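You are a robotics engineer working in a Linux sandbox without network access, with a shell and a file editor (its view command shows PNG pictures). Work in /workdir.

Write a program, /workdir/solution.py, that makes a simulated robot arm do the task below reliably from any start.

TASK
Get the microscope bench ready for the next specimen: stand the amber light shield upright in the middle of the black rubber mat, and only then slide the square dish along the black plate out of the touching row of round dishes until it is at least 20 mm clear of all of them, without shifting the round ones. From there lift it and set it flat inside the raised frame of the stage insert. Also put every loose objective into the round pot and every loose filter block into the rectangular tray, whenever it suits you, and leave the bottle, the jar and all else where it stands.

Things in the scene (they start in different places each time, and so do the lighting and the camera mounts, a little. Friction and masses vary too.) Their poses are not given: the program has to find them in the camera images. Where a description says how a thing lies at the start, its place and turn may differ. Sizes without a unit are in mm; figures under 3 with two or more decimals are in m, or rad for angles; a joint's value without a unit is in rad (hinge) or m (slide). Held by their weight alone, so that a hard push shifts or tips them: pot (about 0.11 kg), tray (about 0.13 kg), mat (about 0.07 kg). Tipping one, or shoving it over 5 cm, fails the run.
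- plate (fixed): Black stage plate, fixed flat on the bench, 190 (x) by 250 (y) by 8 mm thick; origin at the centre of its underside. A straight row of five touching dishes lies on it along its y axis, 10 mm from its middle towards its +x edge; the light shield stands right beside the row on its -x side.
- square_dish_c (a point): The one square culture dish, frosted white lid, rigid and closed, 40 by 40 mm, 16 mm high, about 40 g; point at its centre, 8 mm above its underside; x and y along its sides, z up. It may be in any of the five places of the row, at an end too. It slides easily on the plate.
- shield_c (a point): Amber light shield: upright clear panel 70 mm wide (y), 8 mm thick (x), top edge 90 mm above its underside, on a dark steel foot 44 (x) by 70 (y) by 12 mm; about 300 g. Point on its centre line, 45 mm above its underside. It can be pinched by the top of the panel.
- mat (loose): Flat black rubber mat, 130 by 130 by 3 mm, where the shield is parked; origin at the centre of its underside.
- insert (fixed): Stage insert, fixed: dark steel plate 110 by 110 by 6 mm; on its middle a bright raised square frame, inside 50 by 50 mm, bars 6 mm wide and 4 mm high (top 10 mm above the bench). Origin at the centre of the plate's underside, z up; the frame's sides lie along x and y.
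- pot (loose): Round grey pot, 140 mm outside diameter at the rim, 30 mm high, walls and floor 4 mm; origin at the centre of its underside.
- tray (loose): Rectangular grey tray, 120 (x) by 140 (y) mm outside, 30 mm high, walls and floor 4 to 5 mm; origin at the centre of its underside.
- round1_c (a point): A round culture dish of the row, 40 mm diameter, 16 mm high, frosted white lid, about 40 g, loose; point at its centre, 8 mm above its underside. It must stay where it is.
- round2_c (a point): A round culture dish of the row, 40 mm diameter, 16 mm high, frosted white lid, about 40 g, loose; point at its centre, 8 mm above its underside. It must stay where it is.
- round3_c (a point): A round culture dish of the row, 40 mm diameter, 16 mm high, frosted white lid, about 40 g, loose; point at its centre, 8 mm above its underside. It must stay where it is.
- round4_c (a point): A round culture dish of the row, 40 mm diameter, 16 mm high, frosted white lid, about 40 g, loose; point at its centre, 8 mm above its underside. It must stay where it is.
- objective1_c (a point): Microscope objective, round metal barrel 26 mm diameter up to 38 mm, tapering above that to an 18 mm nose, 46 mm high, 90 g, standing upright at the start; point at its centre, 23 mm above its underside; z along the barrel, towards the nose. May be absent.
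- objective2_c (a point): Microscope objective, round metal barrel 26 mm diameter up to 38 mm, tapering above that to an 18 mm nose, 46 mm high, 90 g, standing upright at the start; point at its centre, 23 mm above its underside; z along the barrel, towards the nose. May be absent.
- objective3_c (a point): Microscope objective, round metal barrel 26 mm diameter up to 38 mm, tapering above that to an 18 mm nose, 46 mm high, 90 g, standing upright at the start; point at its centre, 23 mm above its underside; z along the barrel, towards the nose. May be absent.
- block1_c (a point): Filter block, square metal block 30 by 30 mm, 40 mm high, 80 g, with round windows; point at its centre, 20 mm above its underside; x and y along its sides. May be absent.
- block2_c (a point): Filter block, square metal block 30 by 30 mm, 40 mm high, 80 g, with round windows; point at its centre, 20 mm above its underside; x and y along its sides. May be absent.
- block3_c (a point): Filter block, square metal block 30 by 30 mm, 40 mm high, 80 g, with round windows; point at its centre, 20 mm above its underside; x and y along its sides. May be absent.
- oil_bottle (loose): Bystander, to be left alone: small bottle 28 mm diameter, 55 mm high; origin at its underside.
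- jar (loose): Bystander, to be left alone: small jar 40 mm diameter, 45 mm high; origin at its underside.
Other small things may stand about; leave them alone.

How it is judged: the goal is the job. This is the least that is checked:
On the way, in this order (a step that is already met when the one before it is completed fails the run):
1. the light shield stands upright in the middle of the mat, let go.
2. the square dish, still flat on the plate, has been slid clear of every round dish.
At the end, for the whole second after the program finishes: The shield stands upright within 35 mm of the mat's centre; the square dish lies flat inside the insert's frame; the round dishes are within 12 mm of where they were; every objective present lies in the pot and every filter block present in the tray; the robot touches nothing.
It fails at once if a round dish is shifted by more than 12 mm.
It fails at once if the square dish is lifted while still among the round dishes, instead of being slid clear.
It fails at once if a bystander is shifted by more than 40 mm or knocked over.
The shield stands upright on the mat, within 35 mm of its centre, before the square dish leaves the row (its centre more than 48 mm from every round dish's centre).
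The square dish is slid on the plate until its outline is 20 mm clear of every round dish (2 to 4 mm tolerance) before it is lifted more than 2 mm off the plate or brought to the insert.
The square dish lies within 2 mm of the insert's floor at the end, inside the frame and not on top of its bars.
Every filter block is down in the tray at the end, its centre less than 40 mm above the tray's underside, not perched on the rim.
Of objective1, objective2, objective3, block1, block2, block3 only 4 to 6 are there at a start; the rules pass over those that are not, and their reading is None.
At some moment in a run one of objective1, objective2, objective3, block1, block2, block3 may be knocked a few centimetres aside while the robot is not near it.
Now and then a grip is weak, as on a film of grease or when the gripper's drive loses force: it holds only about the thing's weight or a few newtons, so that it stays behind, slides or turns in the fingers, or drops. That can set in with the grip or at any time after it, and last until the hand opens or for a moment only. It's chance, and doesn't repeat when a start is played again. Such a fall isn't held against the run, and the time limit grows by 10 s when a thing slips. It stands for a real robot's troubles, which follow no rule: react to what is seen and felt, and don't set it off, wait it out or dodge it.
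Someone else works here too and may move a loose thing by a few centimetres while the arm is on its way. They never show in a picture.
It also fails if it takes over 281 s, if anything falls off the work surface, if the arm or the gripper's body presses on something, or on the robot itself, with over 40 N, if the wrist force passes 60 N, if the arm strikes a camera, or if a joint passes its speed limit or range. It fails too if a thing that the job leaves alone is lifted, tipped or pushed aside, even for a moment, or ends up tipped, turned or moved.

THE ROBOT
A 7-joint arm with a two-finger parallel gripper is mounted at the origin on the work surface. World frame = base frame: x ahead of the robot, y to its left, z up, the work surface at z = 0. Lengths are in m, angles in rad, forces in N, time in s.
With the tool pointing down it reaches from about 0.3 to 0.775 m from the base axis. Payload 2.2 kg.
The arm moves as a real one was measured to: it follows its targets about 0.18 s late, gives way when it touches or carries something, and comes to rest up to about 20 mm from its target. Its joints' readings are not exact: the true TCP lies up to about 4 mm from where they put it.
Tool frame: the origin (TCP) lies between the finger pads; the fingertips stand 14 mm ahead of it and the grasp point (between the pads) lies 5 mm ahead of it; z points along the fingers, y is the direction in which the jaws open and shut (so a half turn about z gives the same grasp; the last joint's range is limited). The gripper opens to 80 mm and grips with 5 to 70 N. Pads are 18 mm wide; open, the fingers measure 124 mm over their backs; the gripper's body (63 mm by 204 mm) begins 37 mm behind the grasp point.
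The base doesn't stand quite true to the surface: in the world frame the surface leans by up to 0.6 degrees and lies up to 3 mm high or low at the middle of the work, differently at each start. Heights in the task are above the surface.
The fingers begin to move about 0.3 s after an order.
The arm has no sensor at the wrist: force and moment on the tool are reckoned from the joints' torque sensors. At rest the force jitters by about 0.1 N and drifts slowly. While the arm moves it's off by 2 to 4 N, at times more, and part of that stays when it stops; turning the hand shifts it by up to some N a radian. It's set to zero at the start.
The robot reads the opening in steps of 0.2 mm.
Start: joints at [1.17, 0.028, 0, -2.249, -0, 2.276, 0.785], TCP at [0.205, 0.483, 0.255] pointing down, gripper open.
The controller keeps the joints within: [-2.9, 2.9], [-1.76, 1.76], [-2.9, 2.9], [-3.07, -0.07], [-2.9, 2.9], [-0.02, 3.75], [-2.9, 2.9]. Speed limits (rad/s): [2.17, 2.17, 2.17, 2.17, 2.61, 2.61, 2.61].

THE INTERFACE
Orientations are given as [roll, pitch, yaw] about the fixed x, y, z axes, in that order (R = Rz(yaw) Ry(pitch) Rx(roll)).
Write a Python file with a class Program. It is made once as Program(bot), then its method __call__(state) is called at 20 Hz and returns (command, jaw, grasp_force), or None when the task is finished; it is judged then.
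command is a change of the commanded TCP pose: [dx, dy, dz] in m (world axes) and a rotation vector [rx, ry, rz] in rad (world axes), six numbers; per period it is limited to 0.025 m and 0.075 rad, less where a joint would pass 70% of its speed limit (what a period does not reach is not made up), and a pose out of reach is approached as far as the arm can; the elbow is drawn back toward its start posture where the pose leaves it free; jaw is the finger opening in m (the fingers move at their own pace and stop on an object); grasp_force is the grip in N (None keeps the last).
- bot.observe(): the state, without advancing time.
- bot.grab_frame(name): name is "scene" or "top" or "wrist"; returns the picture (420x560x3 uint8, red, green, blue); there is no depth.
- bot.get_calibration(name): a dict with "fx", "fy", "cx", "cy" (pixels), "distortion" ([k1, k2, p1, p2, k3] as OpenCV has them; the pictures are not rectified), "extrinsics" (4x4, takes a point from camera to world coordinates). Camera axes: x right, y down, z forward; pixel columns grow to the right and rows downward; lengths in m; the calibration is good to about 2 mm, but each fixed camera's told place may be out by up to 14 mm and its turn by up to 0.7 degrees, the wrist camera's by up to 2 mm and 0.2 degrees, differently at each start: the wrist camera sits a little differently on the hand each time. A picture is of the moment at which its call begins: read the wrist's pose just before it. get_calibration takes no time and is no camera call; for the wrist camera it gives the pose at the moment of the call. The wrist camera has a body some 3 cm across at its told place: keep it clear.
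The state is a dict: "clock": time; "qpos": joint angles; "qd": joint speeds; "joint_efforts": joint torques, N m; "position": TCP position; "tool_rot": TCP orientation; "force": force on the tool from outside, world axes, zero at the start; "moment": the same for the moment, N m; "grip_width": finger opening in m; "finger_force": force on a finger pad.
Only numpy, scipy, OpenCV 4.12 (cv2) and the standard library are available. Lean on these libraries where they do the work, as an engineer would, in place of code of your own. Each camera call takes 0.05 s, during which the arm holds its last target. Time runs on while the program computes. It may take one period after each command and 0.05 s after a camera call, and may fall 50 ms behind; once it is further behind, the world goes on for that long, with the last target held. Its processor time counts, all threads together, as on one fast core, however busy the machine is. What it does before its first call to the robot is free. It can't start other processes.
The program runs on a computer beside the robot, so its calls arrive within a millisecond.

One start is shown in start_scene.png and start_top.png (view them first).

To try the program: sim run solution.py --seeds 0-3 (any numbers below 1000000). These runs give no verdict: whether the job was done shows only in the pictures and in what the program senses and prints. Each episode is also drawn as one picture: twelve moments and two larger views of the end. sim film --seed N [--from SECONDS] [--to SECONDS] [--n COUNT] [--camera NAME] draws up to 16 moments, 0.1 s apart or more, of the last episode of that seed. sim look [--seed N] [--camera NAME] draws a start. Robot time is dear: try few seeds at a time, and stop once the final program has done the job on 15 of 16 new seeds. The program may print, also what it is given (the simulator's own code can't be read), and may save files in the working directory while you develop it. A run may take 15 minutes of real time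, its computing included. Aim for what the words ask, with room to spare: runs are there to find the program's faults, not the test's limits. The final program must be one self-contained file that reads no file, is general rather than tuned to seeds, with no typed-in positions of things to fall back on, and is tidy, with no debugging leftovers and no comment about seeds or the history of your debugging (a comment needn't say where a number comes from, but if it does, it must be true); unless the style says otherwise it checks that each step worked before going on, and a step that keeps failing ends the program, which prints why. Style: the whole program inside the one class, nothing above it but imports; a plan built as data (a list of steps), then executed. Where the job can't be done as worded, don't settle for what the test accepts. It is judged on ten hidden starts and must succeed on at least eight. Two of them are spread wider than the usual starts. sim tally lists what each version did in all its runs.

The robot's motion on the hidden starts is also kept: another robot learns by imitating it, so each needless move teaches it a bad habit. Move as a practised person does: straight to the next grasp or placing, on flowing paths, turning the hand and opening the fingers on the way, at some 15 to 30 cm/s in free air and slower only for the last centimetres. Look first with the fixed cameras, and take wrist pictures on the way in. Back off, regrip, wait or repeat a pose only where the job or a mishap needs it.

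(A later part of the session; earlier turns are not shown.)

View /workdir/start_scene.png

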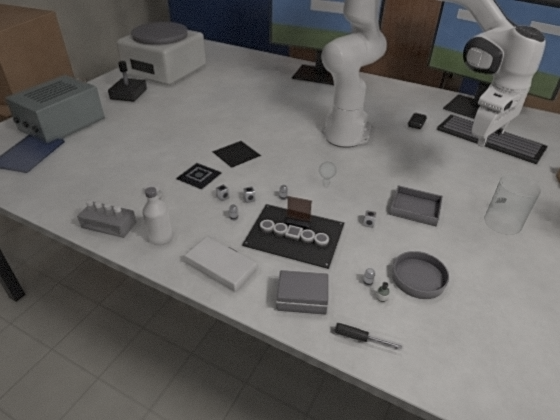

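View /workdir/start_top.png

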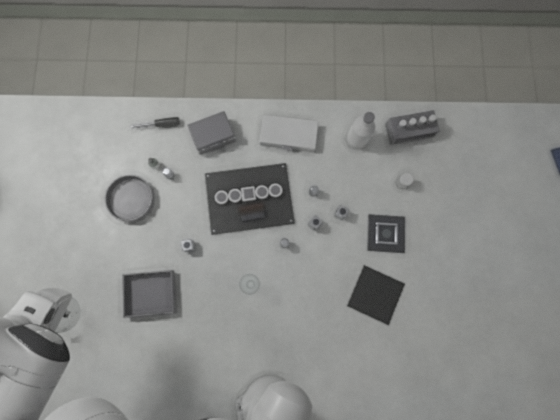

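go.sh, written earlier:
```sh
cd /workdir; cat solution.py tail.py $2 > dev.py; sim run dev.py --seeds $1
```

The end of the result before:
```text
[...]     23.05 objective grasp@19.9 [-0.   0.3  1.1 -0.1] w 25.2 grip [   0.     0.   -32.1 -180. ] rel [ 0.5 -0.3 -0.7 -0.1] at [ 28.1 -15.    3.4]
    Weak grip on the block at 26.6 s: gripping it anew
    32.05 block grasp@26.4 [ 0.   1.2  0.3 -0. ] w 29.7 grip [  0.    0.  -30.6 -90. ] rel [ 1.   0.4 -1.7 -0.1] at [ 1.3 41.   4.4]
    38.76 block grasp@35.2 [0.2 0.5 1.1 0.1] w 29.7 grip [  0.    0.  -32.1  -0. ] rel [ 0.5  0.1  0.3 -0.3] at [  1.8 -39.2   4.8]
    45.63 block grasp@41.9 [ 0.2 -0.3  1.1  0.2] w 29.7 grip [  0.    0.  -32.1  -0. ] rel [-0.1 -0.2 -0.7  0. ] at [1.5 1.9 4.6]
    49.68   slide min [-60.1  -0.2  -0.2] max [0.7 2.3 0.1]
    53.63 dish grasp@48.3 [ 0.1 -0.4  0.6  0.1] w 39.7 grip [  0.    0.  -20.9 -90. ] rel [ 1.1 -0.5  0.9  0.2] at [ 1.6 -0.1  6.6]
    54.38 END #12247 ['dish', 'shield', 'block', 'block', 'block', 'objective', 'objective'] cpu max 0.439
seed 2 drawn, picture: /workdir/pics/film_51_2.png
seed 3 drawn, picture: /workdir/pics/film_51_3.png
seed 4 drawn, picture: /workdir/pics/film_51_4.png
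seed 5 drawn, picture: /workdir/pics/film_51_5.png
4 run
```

```bash
cd /workdir && sed -n 1,620p solution.py
```

```bash
cd /workdir && cat tail.py; cat an.py; cat go.sh; sim tally
```

```text
import itertools

import cv2
import numpy as np
from scipy import fft
from scipy.optimize import least_squares
from scipy.spatial.transform import Rotation


class Program:
    """Readies the microscope bench: shield to mat, parts to pot and tray, square dish to insert.

    The fixed cameras survey the bench once and the plan is built from that survey. On the way to
    each grasp or placing the wrist camera refits an edge model of the target. A pose is
    (x, y, z, yaw): of the underside for a thing, of the TCP for the hand, which always points down.
    """

    # Edge models in mm, z up from the underside. Each entry is (form, shade, sizes); shade is
    # +1 where the picture is brighter outside the edge, -1 where inside, 0 where it may be either.
    # rect: x, y, height; box (all visible edges) and slab (outline only): x, y, bottom, top;
    # disc and band (its near half): radius, height; barrel (its two sides): radius, bottom, top.
    SHAPES = {
        "plate": [("slab", 1, 190, 250, 0, 8)],
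        "mat": [("slab", 1, 130, 130, 0, 3)],
        "insert": [("slab", 0, 110, 110, 0, 6), ("rect", -1, 62, 62, 10), ("rect", 1, 50, 50, 10)],
        "pot": [("disc", 1, 70, 30), ("disc", 1, 66, 30)],
        "tray": [("rect", 0, 120, 140, 30), ("rect", 1, 112, 132, 30)],
        "distant tray": [("slab", 1, 120, 140, 0, 30), ("rect", 1, 111, 131, 30)],
        "shield": [("rect", 0, 44, 70, 12), ("box", 0, 8, 70, 12, 90)],
        "dish": [("rect", -1, 39.6, 39.6, 16), ("rect", 1, 30.2, 30.2, 16)],
        "round": [("disc", -1, 19.7, 16), ("disc", 1, 15, 16)],
        "objective": [("disc", 0, 8.5, 46), ("band", 0, 13, 30.5), ("band", -1, 13, 11), ("barrel", 0, 13, 2, 38)],
        "block": [("box", 0, 29, 29, 0, 40), ("disc", 1, 10, 40)],
        "lying block": [("box", 0, 39, 29, 0, 30)],
        "jar": [("disc", 0, 20, 45), ("barrel", 0, 20, 0, 45), ("band", 0, 20, 0)],
        "lid": [("disc", -1, 20, 45)],
        "nose": [("disc", -1, 8, 46)],
        "silhouette": [("disc", 0, 9, 46), ("barrel", 0, 13, 2, 38), ("band", 0, 13, 10), ("band", 0, 13, 0)],
    }
    # Length, width and height in m, and the turn after which the thing looks the same (0: round).
    BULK = {
        "plate": (0.190, 0.250, 0.008, np.pi), "mat": (0.130, 0.130, 0.003, np.pi / 2),
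        "insert": (0.110, 0.110, 0.010, np.pi / 2), "pot": (0.140, 0.140, 0.030, 0),
        "tray": (0.120, 0.140, 0.030, np.pi), "shield": (0.044, 0.070, 0.090, np.pi),
        "dish": (0.040, 0.040, 0.016, np.pi / 2), "round": (0.040, 0.040, 0.016, 0),
        "objective": (0.026, 0.026, 0.046, 0), "lying objective": (0.046, 0.026, 0.026, 2 * np.pi),
        "block": (0.030, 0.030, 0.040, np.pi / 2), "lying block": (0.040, 0.030, 0.030, np.pi),
        "bottle": (0.028, 0.028, 0.055, 0), "jar": (0.040, 0.040, 0.045, 0),
    }
    # Height of the surface that things rest on.
    FLOORS = {"plate": 0.008, "mat": 0.003, "insert": 0.006, "pot": 0.004, "tray": 0.004}
    # Gripped width, TCP height above the underside, grip force, and the step between usable hand yaws.
    GRIPS = {
        "shield": (0.008, 0.070, 50, np.pi), "dish": (0.040, 0.0205, 30, np.pi / 2),
        "objective": (0.026, 0.031, 30, np.pi / 12), "lying objective": (0.026, 0.020, 30, np.pi),
        "block": (0.030, 0.031, 30, np.pi / 2), "lying block": (0.030, 0.024, 30, np.pi),
    }
    HOMES = {"shield": "mat", "objective": "pot", "block": "tray", "dish": "insert"}

    PERIOD = 0.05
    FINGERTIP = 0.014
    HEADROOM = 0.022
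    CLUTTER_HEIGHT = 0.11
    ROW_GAP = 0.024
    ATTEMPTS = 5
    # Modified Denavit-Hartenberg rows (a, d, alpha) of the arm, the last one up to the TCP.
    LINKS = [(0, 0.333, 0), (0, 0, -90), (0, 0.316, 90), (0.0825, 0, 90), (-0.0825, 0.384, -90),
             (0, 0, 90), (0.088, 0.2054, 90)]
    # How far each joint's target is put ahead to overcome its friction, and its largest step per period.
    STICTION = np.array([2.9, 5.8, 1.4, 4.3, 17, 12, 19]) / 1000
    JOINT_STEP = np.array([0.064] * 4 + [0.078] * 3)

    class Setback(Exception):
        """A step did not work; the message says why."""

    class Thing:
        """What is known of one thing on the bench."""

        def __init__(self, kind, pose, doubtful=False):
            self.kind = self.shape = kind
            self.pose = np.array(pose, float)
            self.doubtful = doubtful
            self.lost = False
            self.seen_at = -np.inf
            self.misses = 0

    class View:
        """One picture with its camera pose, prepared for matching edge models."""

        def __init__(self, calibration):
            self.pose = np.array(calibration["extrinsics"], float)
            self.focal = np.array([calibration["fx"], calibration["fy"]])
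            self.centre = np.array([calibration["cx"], calibration["cy"]])
            self.k1 = calibration["distortion"][0]
            self.free = np.ones((420, 560), np.float32)
            self.fields = {}

        def expose(self, picture, smoothing):
            red, green, blue = cv2.split(cv2.GaussianBlur(np.float32(picture), (0, 0), smoothing))
            self.light = (red + green + blue) / 3 + 25
            self.level = cv2.log(self.light)
            self.amber = 2 * (red - blue) / (red + blue + 50)
            self.green = (2 * green - red - blue) / (green + 25)

        def detail(self):
            return self.level - cv2.GaussianBlur(self.level, (0, 0), 2)

        @property
        def eye(self):
            return self.pose[:3, 3]

        def project(self, points):
            local = (points - self.eye) @ self.pose[:3, :3]
            ray = local[..., :2] / np.maximum(local[..., 2:], 0.01)
            spread = np.minimum(ray[..., :1] ** 2 + ray[..., 1:] ** 2, 1.5)
            return ray * (1 + self.k1 * spread) * self.focal + self.centre

        @staticmethod
        def sample(image, pixels):
            return cv2.remap(image, np.float32(pixels), None, cv2.INTER_LINEAR)

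        def hide(self, points):
            """Marks the part of the picture that a convex body covers."""
            hull = cv2.convexHull(np.int32(np.clip(self.project(points), -5000, 5000)))
            cv2.fillConvexPoly(self.free, hull, 0)

        @staticmethod
        def slopes(image):
            return [cv2.Sobel(image, cv2.CV_32F, *order, scale=0.125) for order in ((1, 0), (0, 1))]

        @classmethod
        def directions(cls, level, amber, faint):
            """Edge directions, as a doubled angle and as a plain one, saturating with contrast."""
            (x, y), (u, v) = cls.slopes(level), cls.slopes(amber)
            xx, yy = x * x + u * u, y * y + v * v
            power = xx + yy + faint ** 2
            root = np.sqrt(power)
            return cv2.merge([(xx - yy) / power, 2 * (x * y + u * v) / power, x / root, y / root])

        def field(self, shrink):
            if shrink not in self.fields:
                level, amber, free = (cv2.resize(image, None, fx=1 / shrink, fy=1 / shrink, interpolation=cv2.INTER_AREA)
                                      for image in (self.level, self.amber, self.free))
                faint = 0.025 if shrink == 1 else 0.05
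                self.fields[shrink] = self.directions(level, amber, faint) * free[..., None], free
            return self.fields[shrink]

    # ---------------------------------------------------------------- the plan

    def __init__(self, bot):
        cv2.setNumThreads(1)
        self.bot = bot
        self.things, self.heights, self.clutter = [], {}, np.zeros((0, 3))
        self.load, self.grip = None, np.zeros(4)
        self.jaw, self.force, self.regrips = 0.08, 30, 0
        self.looked_at = -np.inf
        self.state = None
        self.script = self.work()

    def __call__(self, state):
        self.state = state
        command = next(self.script, None)
        return None if command is None else (command, self.jaw, self.force)

    def work(self):
        try:
            self.survey()
            yield np.zeros(6)
            self.start_servo()
            for _ in range(3):
                plan = self.make_plan()
                if not plan:
                    return
                for thing, home in plan:
                    yield from self.execute(thing, home)
                yield from self.retire()
                self.review()
            if self.make_plan():
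                raise self.Setback("things keep turning up out of place")
        except self.Setback as setback:
            print("Stopped:", setback)

    def make_plan(self):
        """The steps still to do, as (thing, where it goes): shield first, dish last, short trips between."""
        steps = [(thing, self.the(self.HOMES[thing.kind])) for thing in self.things
                 if thing.kind in self.HOMES and not self.at_home(thing)]
        first, last = ([step for step in steps if step[0].kind == kind] for kind in ("shield", "dish"))
        doubtful = [step for step in steps if step[0].doubtful]
        parts = [step for step in steps if step not in first + doubtful + last]

        def empty_travel(plan):
            starts = [self.aim] + [home.pose for _, home in plan]
            return sum(self.apart(start, thing.pose) for start, (thing, _) in zip(starts, plan))

        return min((first + list(order) + doubtful + last for order in itertools.permutations(parts)),
                   key=empty_travel)

    def execute(self, thing, home):
        """Carries out one step, and tries again from wherever the thing is after a setback."""
        for _ in range(self.ATTEMPTS):
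            try:
                if thing.lost:
                    yield from self.relocate(thing)
                if thing not in self.things or self.at_home(thing):
                    return
                if self.load is None:
                    yield from self.pick(thing)
                    if thing.kind == "dish":
                        yield from self.slide_clear(thing)
                yield from self.place(thing, home)
                return
            except self.Setback as setback:
                reason = f"{thing.kind} to {home.kind}: {setback}"
                print(f"Setback at {self.state['clock']:.1f} s,", reason)
                if home.lost:
                    self.resurvey(home)
        raise self.Setback(f"no success in {self.ATTEMPTS} attempts, {reason}")

    def the(self, kind):
        return next(thing for thing in self.things if thing.kind == kind)

    def at_home(self, thing):
        home = self.the(self.HOMES[thing.kind])
        if thing.lost or thing is self.load:
            return False
        if thing.kind == "shield":
            return self.apart(thing.pose, home.pose) < 0.02
        if thing.kind == "dish":
            corners = self.outline(thing)[:, :2] - home.pose[:2]
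            return abs(corners @ self.turn(home.pose[3])[:2, :2]).max() < 0.0255
        return self.outside(home, thing.pose[:2]) < -0.014

    # ---------------------------------------------------------------- the steps

    def pick(self, thing):
        width, height, self.force, step = self.GRIPS[thing.shape]
        in_row = thing.kind == "dish" and self.row_gap(thing.pose) < self.ROW_GAP
        if in_row and not self.at_home(self.the("shield")):
            raise self.Setback("the shield is not on the mat")
        across = np.pi / 2 if in_row or thing.kind == "shield" else 0
        yaws = across + np.arange(0, 2 * np.pi - 0.01, np.pi if in_row else step)

        def options():
            return [(*thing.pose[:2], thing.pose[2] + height, thing.pose[3] + yaw, width + extra)
                    for yaw in yaws for extra in (0.028, 0.016)]

        yield from self.travel(thing, options, 0.15)
        yield from self.grasp(thing)

    def grasp(self, thing):
        """Goes down the last stretch and closes the fingers, timed so that they move on arrival."""
        width, pushes, widths = self.GRIPS[thing.shape][0], [], []
        while self.hand[2] > self.goal[2] + 0.008 or self.apart(self.hand, self.goal) > 0.004:
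            if self.touching(pushes, 9) or len(pushes) > 60:
                thing.lost = True
                raise self.Setback("the fingers met something on the way down")
            yield self.steer(self.goal, 0.13, 0.2)
        self.jaw = 0.0
        while len(widths) < 9 or (self.weak() and len(widths) < 40 and np.ptp(widths[-4:]) > 0.0005):
            widths.append(self.state["grip_width"])
            yield self.steer(self.goal, 0.13, 0.2) if len(widths) < 8 or widths[-1] > width + 0.006 else self.hold()
        if abs(self.state["grip_width"] - width) > 0.005:
            thing.lost = True
            raise self.Setback(f"the fingers closed to {1000 * self.state['grip_width']:.0f} mm")
        self.load = thing
        twist = np.round((thing.pose[3] - self.hand[3]) / (np.pi / 2)) * np.pi / 2
        self.grip = np.array([0, 0, thing.pose[2] - self.hand[2], twist])

    def slide_clear(self, dish):
        """Draws the gripped dish straight out of the row, pressing it lightly on the plate."""
        if self.row_gap(dish.pose) >= self.ROW_GAP:
            return
        away = -self.turn(self.the("plate").pose[3])[:, 0]
        length = next(d for d in np.arange(0, 0.12, 0.001) if self.row_gap(self.hand[:3] + d * away) > 0.033)
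        self.aim[:2] = self.hand[:2]
        end, deadline = self.aim + [*(length * away[:2]), 0, 0], self.state["clock"] + 5
        while self.row_gap(self.hand) < self.ROW_GAP + 0.003:
            if self.state["clock"] > deadline:
                yield from self.let_go()
                raise self.Setback("the dish does not slide")
            self.check_load()
            yield self.steer(end, 0.06, 0.2, sliding=away)
        self.grip[2] = dish.pose[2] - self.hand[2]
        dish.pose = self.held_pose()

    def place(self, thing, home):
        width = self.GRIPS[thing.shape][0]
        if home.kind == "pot":
            spots = [self.turn(angle) @ [0.032, 0, 0] for angle in np.radians(np.arange(0, 360, 30))]
        elif home.kind == "tray":
            spots = [[x, y, 0] for x in (0, -0.02, 0.02) for y in (-0.04, 0, 0.04)]
        else:
            spots = [[0, 0, 0]]
        yaws = np.radians(np.arange(0, 360, 90 if home.kind in ("insert", "tray") else 15))

        def options():
            frame = self.turn(home.pose[3])
            floor = home.pose[:3] + [0, 0, self.FLOORS[home.kind]]
            yaws_of_hand = home.pose[3] + yaws - self.grip[3]
            return [(*(floor + frame @ spot - self.turn(yaw) @ self.grip[:3]), yaw, width + 0.014)
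                    for yaw in yaws_of_hand for spot in spots]

        self.regrips = 0
        yield from self.travel(home, options, 0.125)
        yield from self.lower(self.goal)
        if self.hand[2] > self.goal[2] + 0.022:
            home.lost = True
            raise self.Setback("it met something on the way down")
        yield from self.let_go()
        if not self.at_home(thing):
            raise self.Setback("it is not in place after letting go")
< truncated lines 312-364 >
    def resting_spot(self):
        """A hand pose that puts the load down where it came from or on level, free ground just ahead."""
        if self.apart(self.hand, self.load.pose) < 0.008:
            return np.array([*self.hand[:2], self.load.pose[2] - self.grip[2], self.aim[3]])
        remaining = self.apart(self.aim, self.goal)
        stop = self.velocity[:2] @ self.velocity[:2] / 0.8
        for ahead in np.arange(stop, min(stop + 0.08, remaining - 0.06), 0.01):
            spot = self.aim + (self.goal - self.aim) * [1, 1, 0, 0] * ahead / remaining
            spot[2] = self.support(spot) - self.grip[2]
            gaps, tops = self.hand_gaps(spot[None], self.GRIPS[self.load.shape][0] + 0.012, self.obstacles())
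            margin = np.hypot(*self.BULK[self.load.shape][:2]) / 2 + 0.008
            level = all(abs(self.outside(thing, spot)) > margin if thing.kind in ("plate", "mat")
                        else self.outside(thing, spot) > margin for thing in self.things if thing.kind in self.FLOORS)
            if level and not ((gaps < 0.028) & (tops > spot[2] - 0.01)).any():
                return spot
        return None

    def retire(self):
        """Ends with the hand raised and at rest."""
        above = np.array([*self.aim[:2], max(self.aim[2], 0.14), self.aim[3]])
        while self.hand[2] < above[2] - 0.005:
            yield self.steer(above, 0.2)

    def relocate(self, thing):
        """Finds a thing that fell or was moved: near the hand first, then where the bench has changed."""
        self.jaw = 0.08
        spots = [thing.pose[:2].copy()]
        for tries in range(4):
            if tries == 1:
                spots += self.changes()
            if tries >= len(spots):
                break
            thing.pose[:2] = spots[tries]
            self.goal = np.array([*spots[tries], 0.16, self.usable_yaw(self.aim[3], spots[tries])])
            self.goal[:2] *= np.clip(np.hypot(*spots[tries]), 0.32, 0.74) / np.hypot(*spots[tries])
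            while self.apart(self.hand, self.goal) > 0.02 or self.hand[2] < 0.14:
                yield self.fly(self.goal, 0.16, 0, 0.16)
            for _ in range(2):
                if self.rediscover(self.wrist_view(), thing):
                    return
                yield self.steer(self.goal)
            if thing.doubtful:
                self.dismiss(thing)
                return
        raise self.Setback("it cannot be found")

    def weak(self):
        return self.state["finger_force"] < 0.5 * self.force

    def check_load(self):
        if self.load and self.state["grip_width"] < self.GRIPS[self.load.shape][0] - 0.005:
            thing, self.load = self.load, None
            thing.pose, thing.lost = self.held_pose(), True
            raise self.Setback("it slipped from the fingers")

    def touching(self, pushes, limit):
        """Whether the upward force has risen by `limit` above its earlier readings in `pushes`."""
        pushes.append(self.state["force"][2])
        return len(pushes) > 3 and pushes[-1] - np.median(pushes[:-2]) > limit

    def held_pose(self):
        return self.hand + [*(self.turn(self.hand[3]) @ self.grip[:3]), self.grip[3]]

    def row_gap(self, pose):
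        """Distance from the outline of a square dish at this place to the nearest round dish."""
        rounds = np.array([thing.pose[:2] for thing in self.things if thing.kind == "round"])
        local = abs((rounds - pose[:2]) @ self.turn(self.the("plate").pose[3])[:2, :2])
        return np.linalg.norm(np.maximum(local - 0.02, 0), axis=1).min() - 0.02

    # ---------------------------------------------------------------- paths

    def travel(self, target, options, cruise):
        """Flies to the best of the options, watching the target, until committed to the last centimetres."""
        deadline = self.state["clock"] + 20
        target.misses, confirmed, choice = 0, False, self.choose(options(), None, target)
        while True:
            self.check_load()
            *goal, opening = options()[choice]
            self.goal = np.array([*goal[:3], self.usable_yaw(goal[3], goal)])
            if self.load and self.weak() and self.regrips < 2:
                regrips = self.regrips
                yield from self.regrip()
                if self.regrips > regrips:
                    continue
            if self.load is None and self.apart(self.aim, self.goal) < 0.25:
                self.jaw = opening
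            lowest = self.grip[2] if self.load else -self.FINGERTIP
            brink = max(target.pose[2] + self.BULK[target.shape][2] - lowest + 0.012, self.goal[2] + 0.03)
            miss = max(self.apart(self.aim, self.goal), self.apart(self.hand, self.goal) - 0.003,
                       0.06 * abs(self.aim[3] - self.goal[3]))
            lined_up = confirmed and miss < 0.004 and (self.load or self.state["grip_width"] > opening - 0.004)
            if lined_up and self.aim[2] < brink:
                return
            if target.misses >= 4 or self.state["clock"] > deadline:
                target.lost = True
                raise self.Setback(f"the {target.kind} is not where it was expected")
            if lined_up:
                yield self.steer(self.goal, 0.14, 0.25)
            else:
                lookout = 0 if confirmed else cruise + 0.015 * target.misses if target.misses else min(cruise, self.aim[2])
                yield self.fly(self.goal, cruise, miss, lookout)
            if self.state["clock"] > self.looked_at + 0.27:
                before, misses = target.pose.copy(), target.misses
                if self.watch(target):
                    steady = self.apart(before, target.pose) < 0.008
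                    confirmed = miss < 0.12 and steady
                    if miss > 0.02 or not steady:
                        choice = self.choose(options(), choice, target)
                elif target.misses > 1 or (miss < 0.01 and not confirmed):
                    target.misses, confirmed = misses + 1, False
                if target not in self.things:
                    raise self.Setback("it is not a part")

    def fly(self, goal, cruise, miss, lookout):
        """One period of an arc: up clear of what is in the way, across, and down a slope to the goal."""
        length = max(self.apart(self.aim, goal), 0.1 * abs(goal[3] - self.aim[3]))
        shares = np.linspace(0, 1, 2 + int(length / 0.015))
        path = self.aim + np.outer(shares, goal - self.aim)
        gaps, tops = self.hand_gaps(path, max(self.jaw, self.state["grip_width"]), self.obstacles())
        ground = self.bench(self.aim) + 0.014 - (self.grip[2] if self.load else -self.FINGERTIP)
        safe = np.where(gaps < 0.02, tops, ground).max(axis=(1, 2), initial=ground)
        hover = safe[-1] + self.HEADROOM
        height = max(safe.max() + self.HEADROOM, lookout, min(hover + 0.7 * miss, max(cruise, hover + 0.03)))
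        blocked = shares[safe + 0.003 > self.aim[2]]
        waypoint = self.aim + (max(0, blocked[0] - shares[1]) if len(blocked) else 1) * (goal - self.aim)
        return self.steer([*waypoint[:2], height, waypoint[3]])

    def choose(self, options, previous, target):
        """Index of the hand pose and opening with room to spare and little turning."""
        options = np.array(options)
        options[:, 3] = [self.usable_yaw(option[3], option) for option in options]
        cost = 0.004 * abs(options[:, 3] - self.aim[3]) - 0.1 * options[:, 4]
        cost += 0.003 * np.maximum(abs(options[:, 3] - np.arctan2(options[:, 1], options[:, 0]) - 0.8) - 1.8, 0)
        if target.kind == "tray":
            local = abs((options[:, :2] - target.pose[:2]) @ self.turn(target.pose[3])[:2, :2])
            cost += 0.1 * (local[:, 0] - local[:, 1])
        known = self.obstacles(None if self.load else target, clutter=False)
        for points, weight in ((known, 1), (self.clutter, 0.5)):
            for opening in np.unique(options[:, 4]):
                same = options[:, 4] == opening
                gaps, tops = self.hand_gaps(options[same], opening, points)
                room = np.maximum(gaps, options[same, 2, None, None] - tops).min(axis=(1, 2), initial=1)
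                cost[same] += weight * (np.maximum(0.014 - room, 0) + 2 * np.maximum(0.006 - room, 0))
        if previous is not None:
            cost[previous] -= 0.004
        return cost.argmin()

    def usable_yaw(self, yaw, place):
        """The equivalent yaw that leaves the last joint nearest the middle of its range."""
        middle = np.arctan2(place[1], place[0]) + np.pi / 4
        return middle + self.wrap(yaw - middle, 2 * np.pi)

    def hand_gaps(self, poses, opening, points):
        """Horizontal gap from each part of the hand to each point, and the TCP height that just clears it."""
        half = opening / 2
        # Centre x, y, half sizes x, y and underside, from the TCP: fingers, body, camera.
        parts = [(0, side * (half + thick / 2), 0.011, thick / 2, bottom)
                 for side in (-1, 1) for thick, bottom in ((0.014, -self.FINGERTIP), (0.022, 0.006))]
        parts += [(0, 0, 0.032, 0.102, 0.032), (0.066, 0.007, 0.02, 0.02, 0.058)]
        if self.load:
            sizes = abs(self.turn(self.grip[3])[:2, :2]) @ self.BULK[self.load.shape][:2] / 2
            parts.append((0, 0, *sizes, self.grip[2]))
        parts = np.array(parts, np.float32)
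        low, high = poses[:, :2].min(axis=0) - 0.13, poses[:, :2].max(axis=0) + 0.13
        points = points[((points[:, :2] > low) & (points[:, :2] < high)).all(axis=1)]
        offsets = (points[:, 0] + 1j * points[:, 1]) - (poses[:, :1] + 1j * poses[:, 1:2])
        local = np.complex64(offsets * np.exp(-1j * poses[:, 3:4]))[..., None]
        x, y = abs(local.real - parts[:, 0]) - parts[:, 2], abs(local.imag - parts[:, 1]) - parts[:, 3]
        gaps = np.hypot(np.maximum(x, 0), np.maximum(y, 0)) + np.minimum(np.maximum(x, y), 0)
        return gaps, np.float32(points[:, 2:] - parts[:, 4])

    def obstacles(self, ignored=None, clutter=True):
        """Points along the top edges of everything that stands up from the bench."""
        outlines = [self.outline(thing) for thing in self.things
                    if thing not in (self.load, ignored) and self.BULK[thing.shape][2] > 0.012]
        return np.vstack(outlines + [self.clutter] * clutter)

    def outline(self, thing):
        length, width, height, period = self.BULK[thing.shape]
        wall = 0.004 if thing.kind in ("pot", "tray") else 0
        angles = np.linspace(0, 2 * np.pi, 48 if wall else 16, endpoint=False)
        ring = np.c_[np.cos(angles), np.sin(angles), np.zeros(len(angles))]
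        if period:
            ring /= abs(ring).max(axis=1, keepdims=True)
        ring = ring * [length / 2 - wall, width / 2 - wall, 0] + [0, 0, height]
        return thing.pose[:3] + ring @ self.turn(thing.pose[3]).T

    def outside(self, thing, places):
        """How far places lie outside the thing's footprint; negative inside."""
        length, width, _, period = self.BULK[thing.shape]
        local = (places[..., :2] - thing.pose[:2]) @ self.turn(thing.pose[3])[:2, :2]
        if not period:
            return np.linalg.norm(local, axis=-1) - length / 2
        return (abs(local) - [length / 2, width / 2]).max(axis=-1)

    # ---------------------------------------------------------------- servo

    @property
    def hand(self):
        yaw = self.aim[3] + self.wrap(self.state["tool_rot"][2] - self.aim[3], 2 * np.pi)
        return np.array([*self.state["position"], yaw])

    def start_servo(self):
        self.aim = np.array([*self.state["position"], self.state["tool_rot"][2]])
        self.goal, self.velocity = self.aim.copy(), np.zeros(4)
        self.sent = self.aim[:3].copy(), self.pointing_down(self.aim[3])
        self.trail = [(self.state["clock"], *self.aim)]
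        self.error, self.error_sum, self.pressed = np.zeros(6), np.zeros(6), 0.0

    def hold(self):
        """Keeps the last target, with the aim at rest where the hand is."""
        self.aim[2], self.velocity = self.hand[2], np.zeros(4)
        self.trail = [(self.state["clock"] + self.PERIOD, *self.aim)]
        return np.zeros(6)

    def steer(self, goal, speed=0.27, braking=0.4, sliding=None):
        """Moves the aim smoothly towards the goal; returns the command that keeps the arm on the aim.

        While `sliding` in a direction, the hand leans on the surface and is held mainly to its line.
        """
        def approach(offset, limit, deceleration):
            distance, ease = np.linalg.norm(offset) + 1e-9, 0.1 * deceleration
            return offset / distance * min(limit, np.sqrt(2 * deceleration * distance + ease ** 2) - ease)

        self.state = self.bot.observe()
        now = self.state["clock"]
        for _ in range(int(np.clip(round((now + self.PERIOD - self.trail[-1][0]) / self.PERIOD), 1, 2))):
            offset = goal - self.aim
            wanted = np.r_[approach(offset[:2], speed, braking), approach(offset[2], min(speed, 0.22), braking)]
            change = wanted / max(1, np.linalg.norm(wanted) / speed) - self.velocity[:3]
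            change /= max(1, np.linalg.norm(change) / (0.8 * self.PERIOD))
            self.velocity += [*change, np.clip(approach(offset[3], 1.05, 2.0) - self.velocity[3], -0.15, 0.15)]
            self.aim = self.aim + self.velocity * self.PERIOD
        self.trail = self.trail[-8:] + [(now + self.PERIOD, *self.aim)]
        times, *trail = np.transpose(self.trail)
        due = [np.interp(now - 0.155, times, values) for values in trail]
        twist = self.pointing_down(due[3]) * Rotation.from_euler("xyz", self.state["tool_rot"]).inv()
        error = np.r_[due[:3] - self.state["position"], twist.as_rotvec()]
        # The integral acts when the hand is slow, and fades while it flies.
        slowness = 1 / (1 + self.velocity[:2] @ self.velocity[:2] / 0.07 ** 2)
        if sliding is not None:
            error[:3] = (error[:3] - 0.6 * (error[:3] @ sliding) * sliding) * [1, 1, 0]
            slowness = 1
        self.pressed += np.clip((0 if sliding is None else 0.008) - self.pressed, -0.003, 0.003)
        scale = np.array([1, 1, 1, 3, 3, 3])
        self.error_sum += self.PERIOD * (4 * slowness * error / max(1, abs(error / scale).max() / 0.006)
                                         - 3 * (1 - slowness) * self.error_sum)
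        self.error_sum = np.clip(self.error_sum, -0.02 * scale, 0.02 * scale)

        joints, axes = self.skeleton()
        jacobian = np.vstack([np.cross(axes, joints[-1] - joints).T, axes.T])
        inverse = np.linalg.pinv(jacobian)
        motion = np.r_[self.velocity[:3], 0, 0, self.velocity[3]]
        lead = (0.04 * motion + 0.14 * np.r_[change, 0, 0, 0] + 0.5 * error + 0.85 * (error - self.error)
                + self.error_sum + jacobian @ (self.STICTION * np.tanh(inverse @ (motion + 1.3 * error) / 0.015)))
        self.error = error
```

```text


import pickle as _pk, os as _os, time as _tm
_Base = Program
class Program(_Base):
    def __init__(s, bot):
        super().__init__(bot); s.L=[]; s.V=[]; s.E=[]; s.phase=''
        g=bot.grab_frame
        class B:
            observe=staticmethod(bot.observe); get_calibration=staticmethod(bot.get_calibration)
            @staticmethod
            def grab_frame(n):
                c=bot.get_calibration(n); im=g(n); s.V.append(dict(name=n,st=s.state,cal=c,im=im,fits=[],load=s.load and (s.load.shape,s.grip.copy()))); return im
        s.bot=B
    def ev(s,*a):
        np.set_printoptions(precision=1,suppress=True,linewidth=200); s.E.append((s.state['clock'],)+a); print('%.2f'%s.state['clock'],*a)
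    def __call__(s, st):
        t=_tm.process_time()
        try: r=super().__call__(st)
        except Exception:
            import traceback; print(traceback.format_exc()); r=None
        if hasattr(s,'aim'): s.L.append((s.state,s.aim.copy(),s.error.copy(),r and r[1],s.phase,_tm.process_time()-t,s.sent[0].copy()))
        if r is None:
            s.ev('END #%d'%_os.getpid(),[t.kind for t in s.things if t.kind in s.HOMES and s.at_home(t)],'cpu max',round(max([l[5] for l in s.L]+[0]),3))
            for n in('top','scene'): s.bot.grab_frame(n)
            for v in s.V: v['im']=cv2.imencode('.jpg',v['im'],[1,98,cv2.IMWRITE_JPEG_SAMPLING_FACTOR,cv2.IMWRITE_JPEG_SAMPLING_FACTOR_444])[1]
            _pk.dump(dict(L=s.L,V=s.V,E=s.E,things=[(t.shape,t.pose) for t in s.things]),open('/workdir/r/%03d_%d.pkl'%(len(_os.listdir('/workdir/r')),_os.getpid()),'wb'))
        return r
    def match(s,view,thing,shape,reach,span):
        q,p=super().match(view,thing,shape,reach,span); s.V[-1]['fits'].append((shape,q,p.copy(),thing.pose.copy(),reach,s.in_view(view,thing))); return q,p
    def survey(s):
        super().survey(); s.ev('survey',' '.join(t.kind[:3]+'?'*t.doubtful for t in s.things[11:]))
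    def accept(s,thing,pose):
        d=s.apart(pose,thing.pose)
        if d>(0.008 if thing.seen_at>0 else .018): s.ev('  jump',thing.kind,(pose-thing.pose)*[1e3,1e3,1e3,57.3])
        super().accept(thing,pose)
    def pick(s,t):
        s.phase='pick'; yield from super().pick(t); s.g0=(s.hand-s.goal)*[1e3,1e3,1e3,57.3]; s.w0=s.state['grip_width']*1000; s.t0=s.state['clock']
    def slide_clear(s,t):
        s.phase='slide'; n=len(s.L); h=s.hand; yield from super().slide_clear(t)
        if len(s.L)>n:
            d=(np.array([l[0]['position'] for l in s.L[n:]])-h[:3])@s.turn(s.the('plate').pose[3])*1000; s.ev('  slide min',d.min(0),'max',d.max(0))
    def place(s,t,h):
        s.phase='place'; yield from super().place(t,h)
        s.ev(t.shape,'grasp@%.1f'%s.t0,s.g0,'w %.1f'%s.w0,'grip',s.grip*[1e3,1e3,1e3,57.3],'rel',s.r0,'at',((t.pose-h.pose)[:3]@s.turn(h.pose[3]))*1000)
    def let_go(s):
        s.r0=(s.hand-s.goal)*[1e3,1e3,1e3,57.3]; s.phase='release'; yield from super().let_go()
import pickle,glob,numpy as np,cv2,sys
from solution import Program
np.set_printoptions(precision=1,suppress=True,linewidth=220)
def load(k):
    D=pickle.load(open(glob.glob(f'/workdir/r/*_{k}.pkl')[0] if int(k)>999 else sorted(glob.glob('/workdir/r/*'))[int(k)],'rb'))
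    return D
def img(v): return cv2.imdecode(v['im'],1)
def tile(v,P=Program(None)):
    im=cv2.convertScaleAbs(img(v)[...,::-1],alpha=1.3);w=P.View(v['cal'])
    for sh,q,p,*_ in v['fits']:
        for x in P.marks(w,sh,p,70)[1]:cv2.circle(im,np.int32(np.round(x)),1,(0,255,0) if q>=.5 else (0,0,255),-1)
    cv2.putText(im,'%.2f '%v['st']['clock']+' '.join('%s %.2f'%(f[0][:4],f[1]) for f in v['fits']),(3,16),0,.55,(0,255,255),2);return im
def sheet(vs,name='m.png',n=3):
    T=[tile(v) for v in vs]
    while len(T)%n:T.append(T[0]*0)
    cv2.imwrite(name,np.vstack([np.hstack(T[j:j+n]) for j in range(0,len(T),n)]))
def dump(D,a,b):
    for st,aim,e,jaw,ph,cpu,sent in D['L']:
        if a<=st['clock']<=b:print('%.2f'%st['clock'],ph[:4],st['position']*1e3,'aim',aim*[1e3,1e3,1e3,57.3],'e',e*1e3,'F',st['force'],'w %.1f'%(st['grip_width']*1e3),'ff %.1f'%st['finger_force'],'jaw',jaw and round(jaw*1e3),'cpu %d'%(cpu*1e3))
def fits(D,a=0,b=1e9,only=None):
    for v in D['V']:
        if a<=v['st']['clock']<=b:
            for sh,q,p,p0,r,iv in v['fits']:
                if not only or sh in only:print('%.2f'%v['st']['clock'],'z%.0f'%(v['st']['position'][2]*1e3),sh,'%.2f'%q,p*[1e3,1e3,1e3,57.3],'view %.2f'%iv,r,v['load'] and v['load'][1]*[1e3,1e3,1e3,57.3])
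cd /workdir; cat solution.py tail.py $2 > dev.py; sim run dev.py --seeds $1
version 1, probe.py: 2 runs, on seeds 0-1; peak wrist force 1 N, highest fall 0 mm, largest shift of a thing to be left alone 0 mm
version 2, still.py: 40 runs, on seeds 0-39; peak wrist force 0 N, highest fall 0 mm, largest shift of a thing to be left alone 0 mm
version 3, ctl.py: 1 runs, on seeds 0; peak wrist force 9 N, highest fall 0 mm, largest shift of a thing to be left alone 0 mm
version 4, dev.py: 1 runs, on seeds 0; peak wrist force 8 N, highest fall 3 mm, largest shift of a thing to be left alone 4 mm
version 5, dev.py: 3 runs, on seeds 0-2; peak wrist force 17 N, highest fall 0 mm, largest shift of a thing to be left alone 13 mm
version 6, dev.py: 4 runs, on seeds 2-5; peak wrist force 11 N, highest fall 12 mm, largest shift of a thing to be left alone 116 mm
The program as it stands hasn't run.
```

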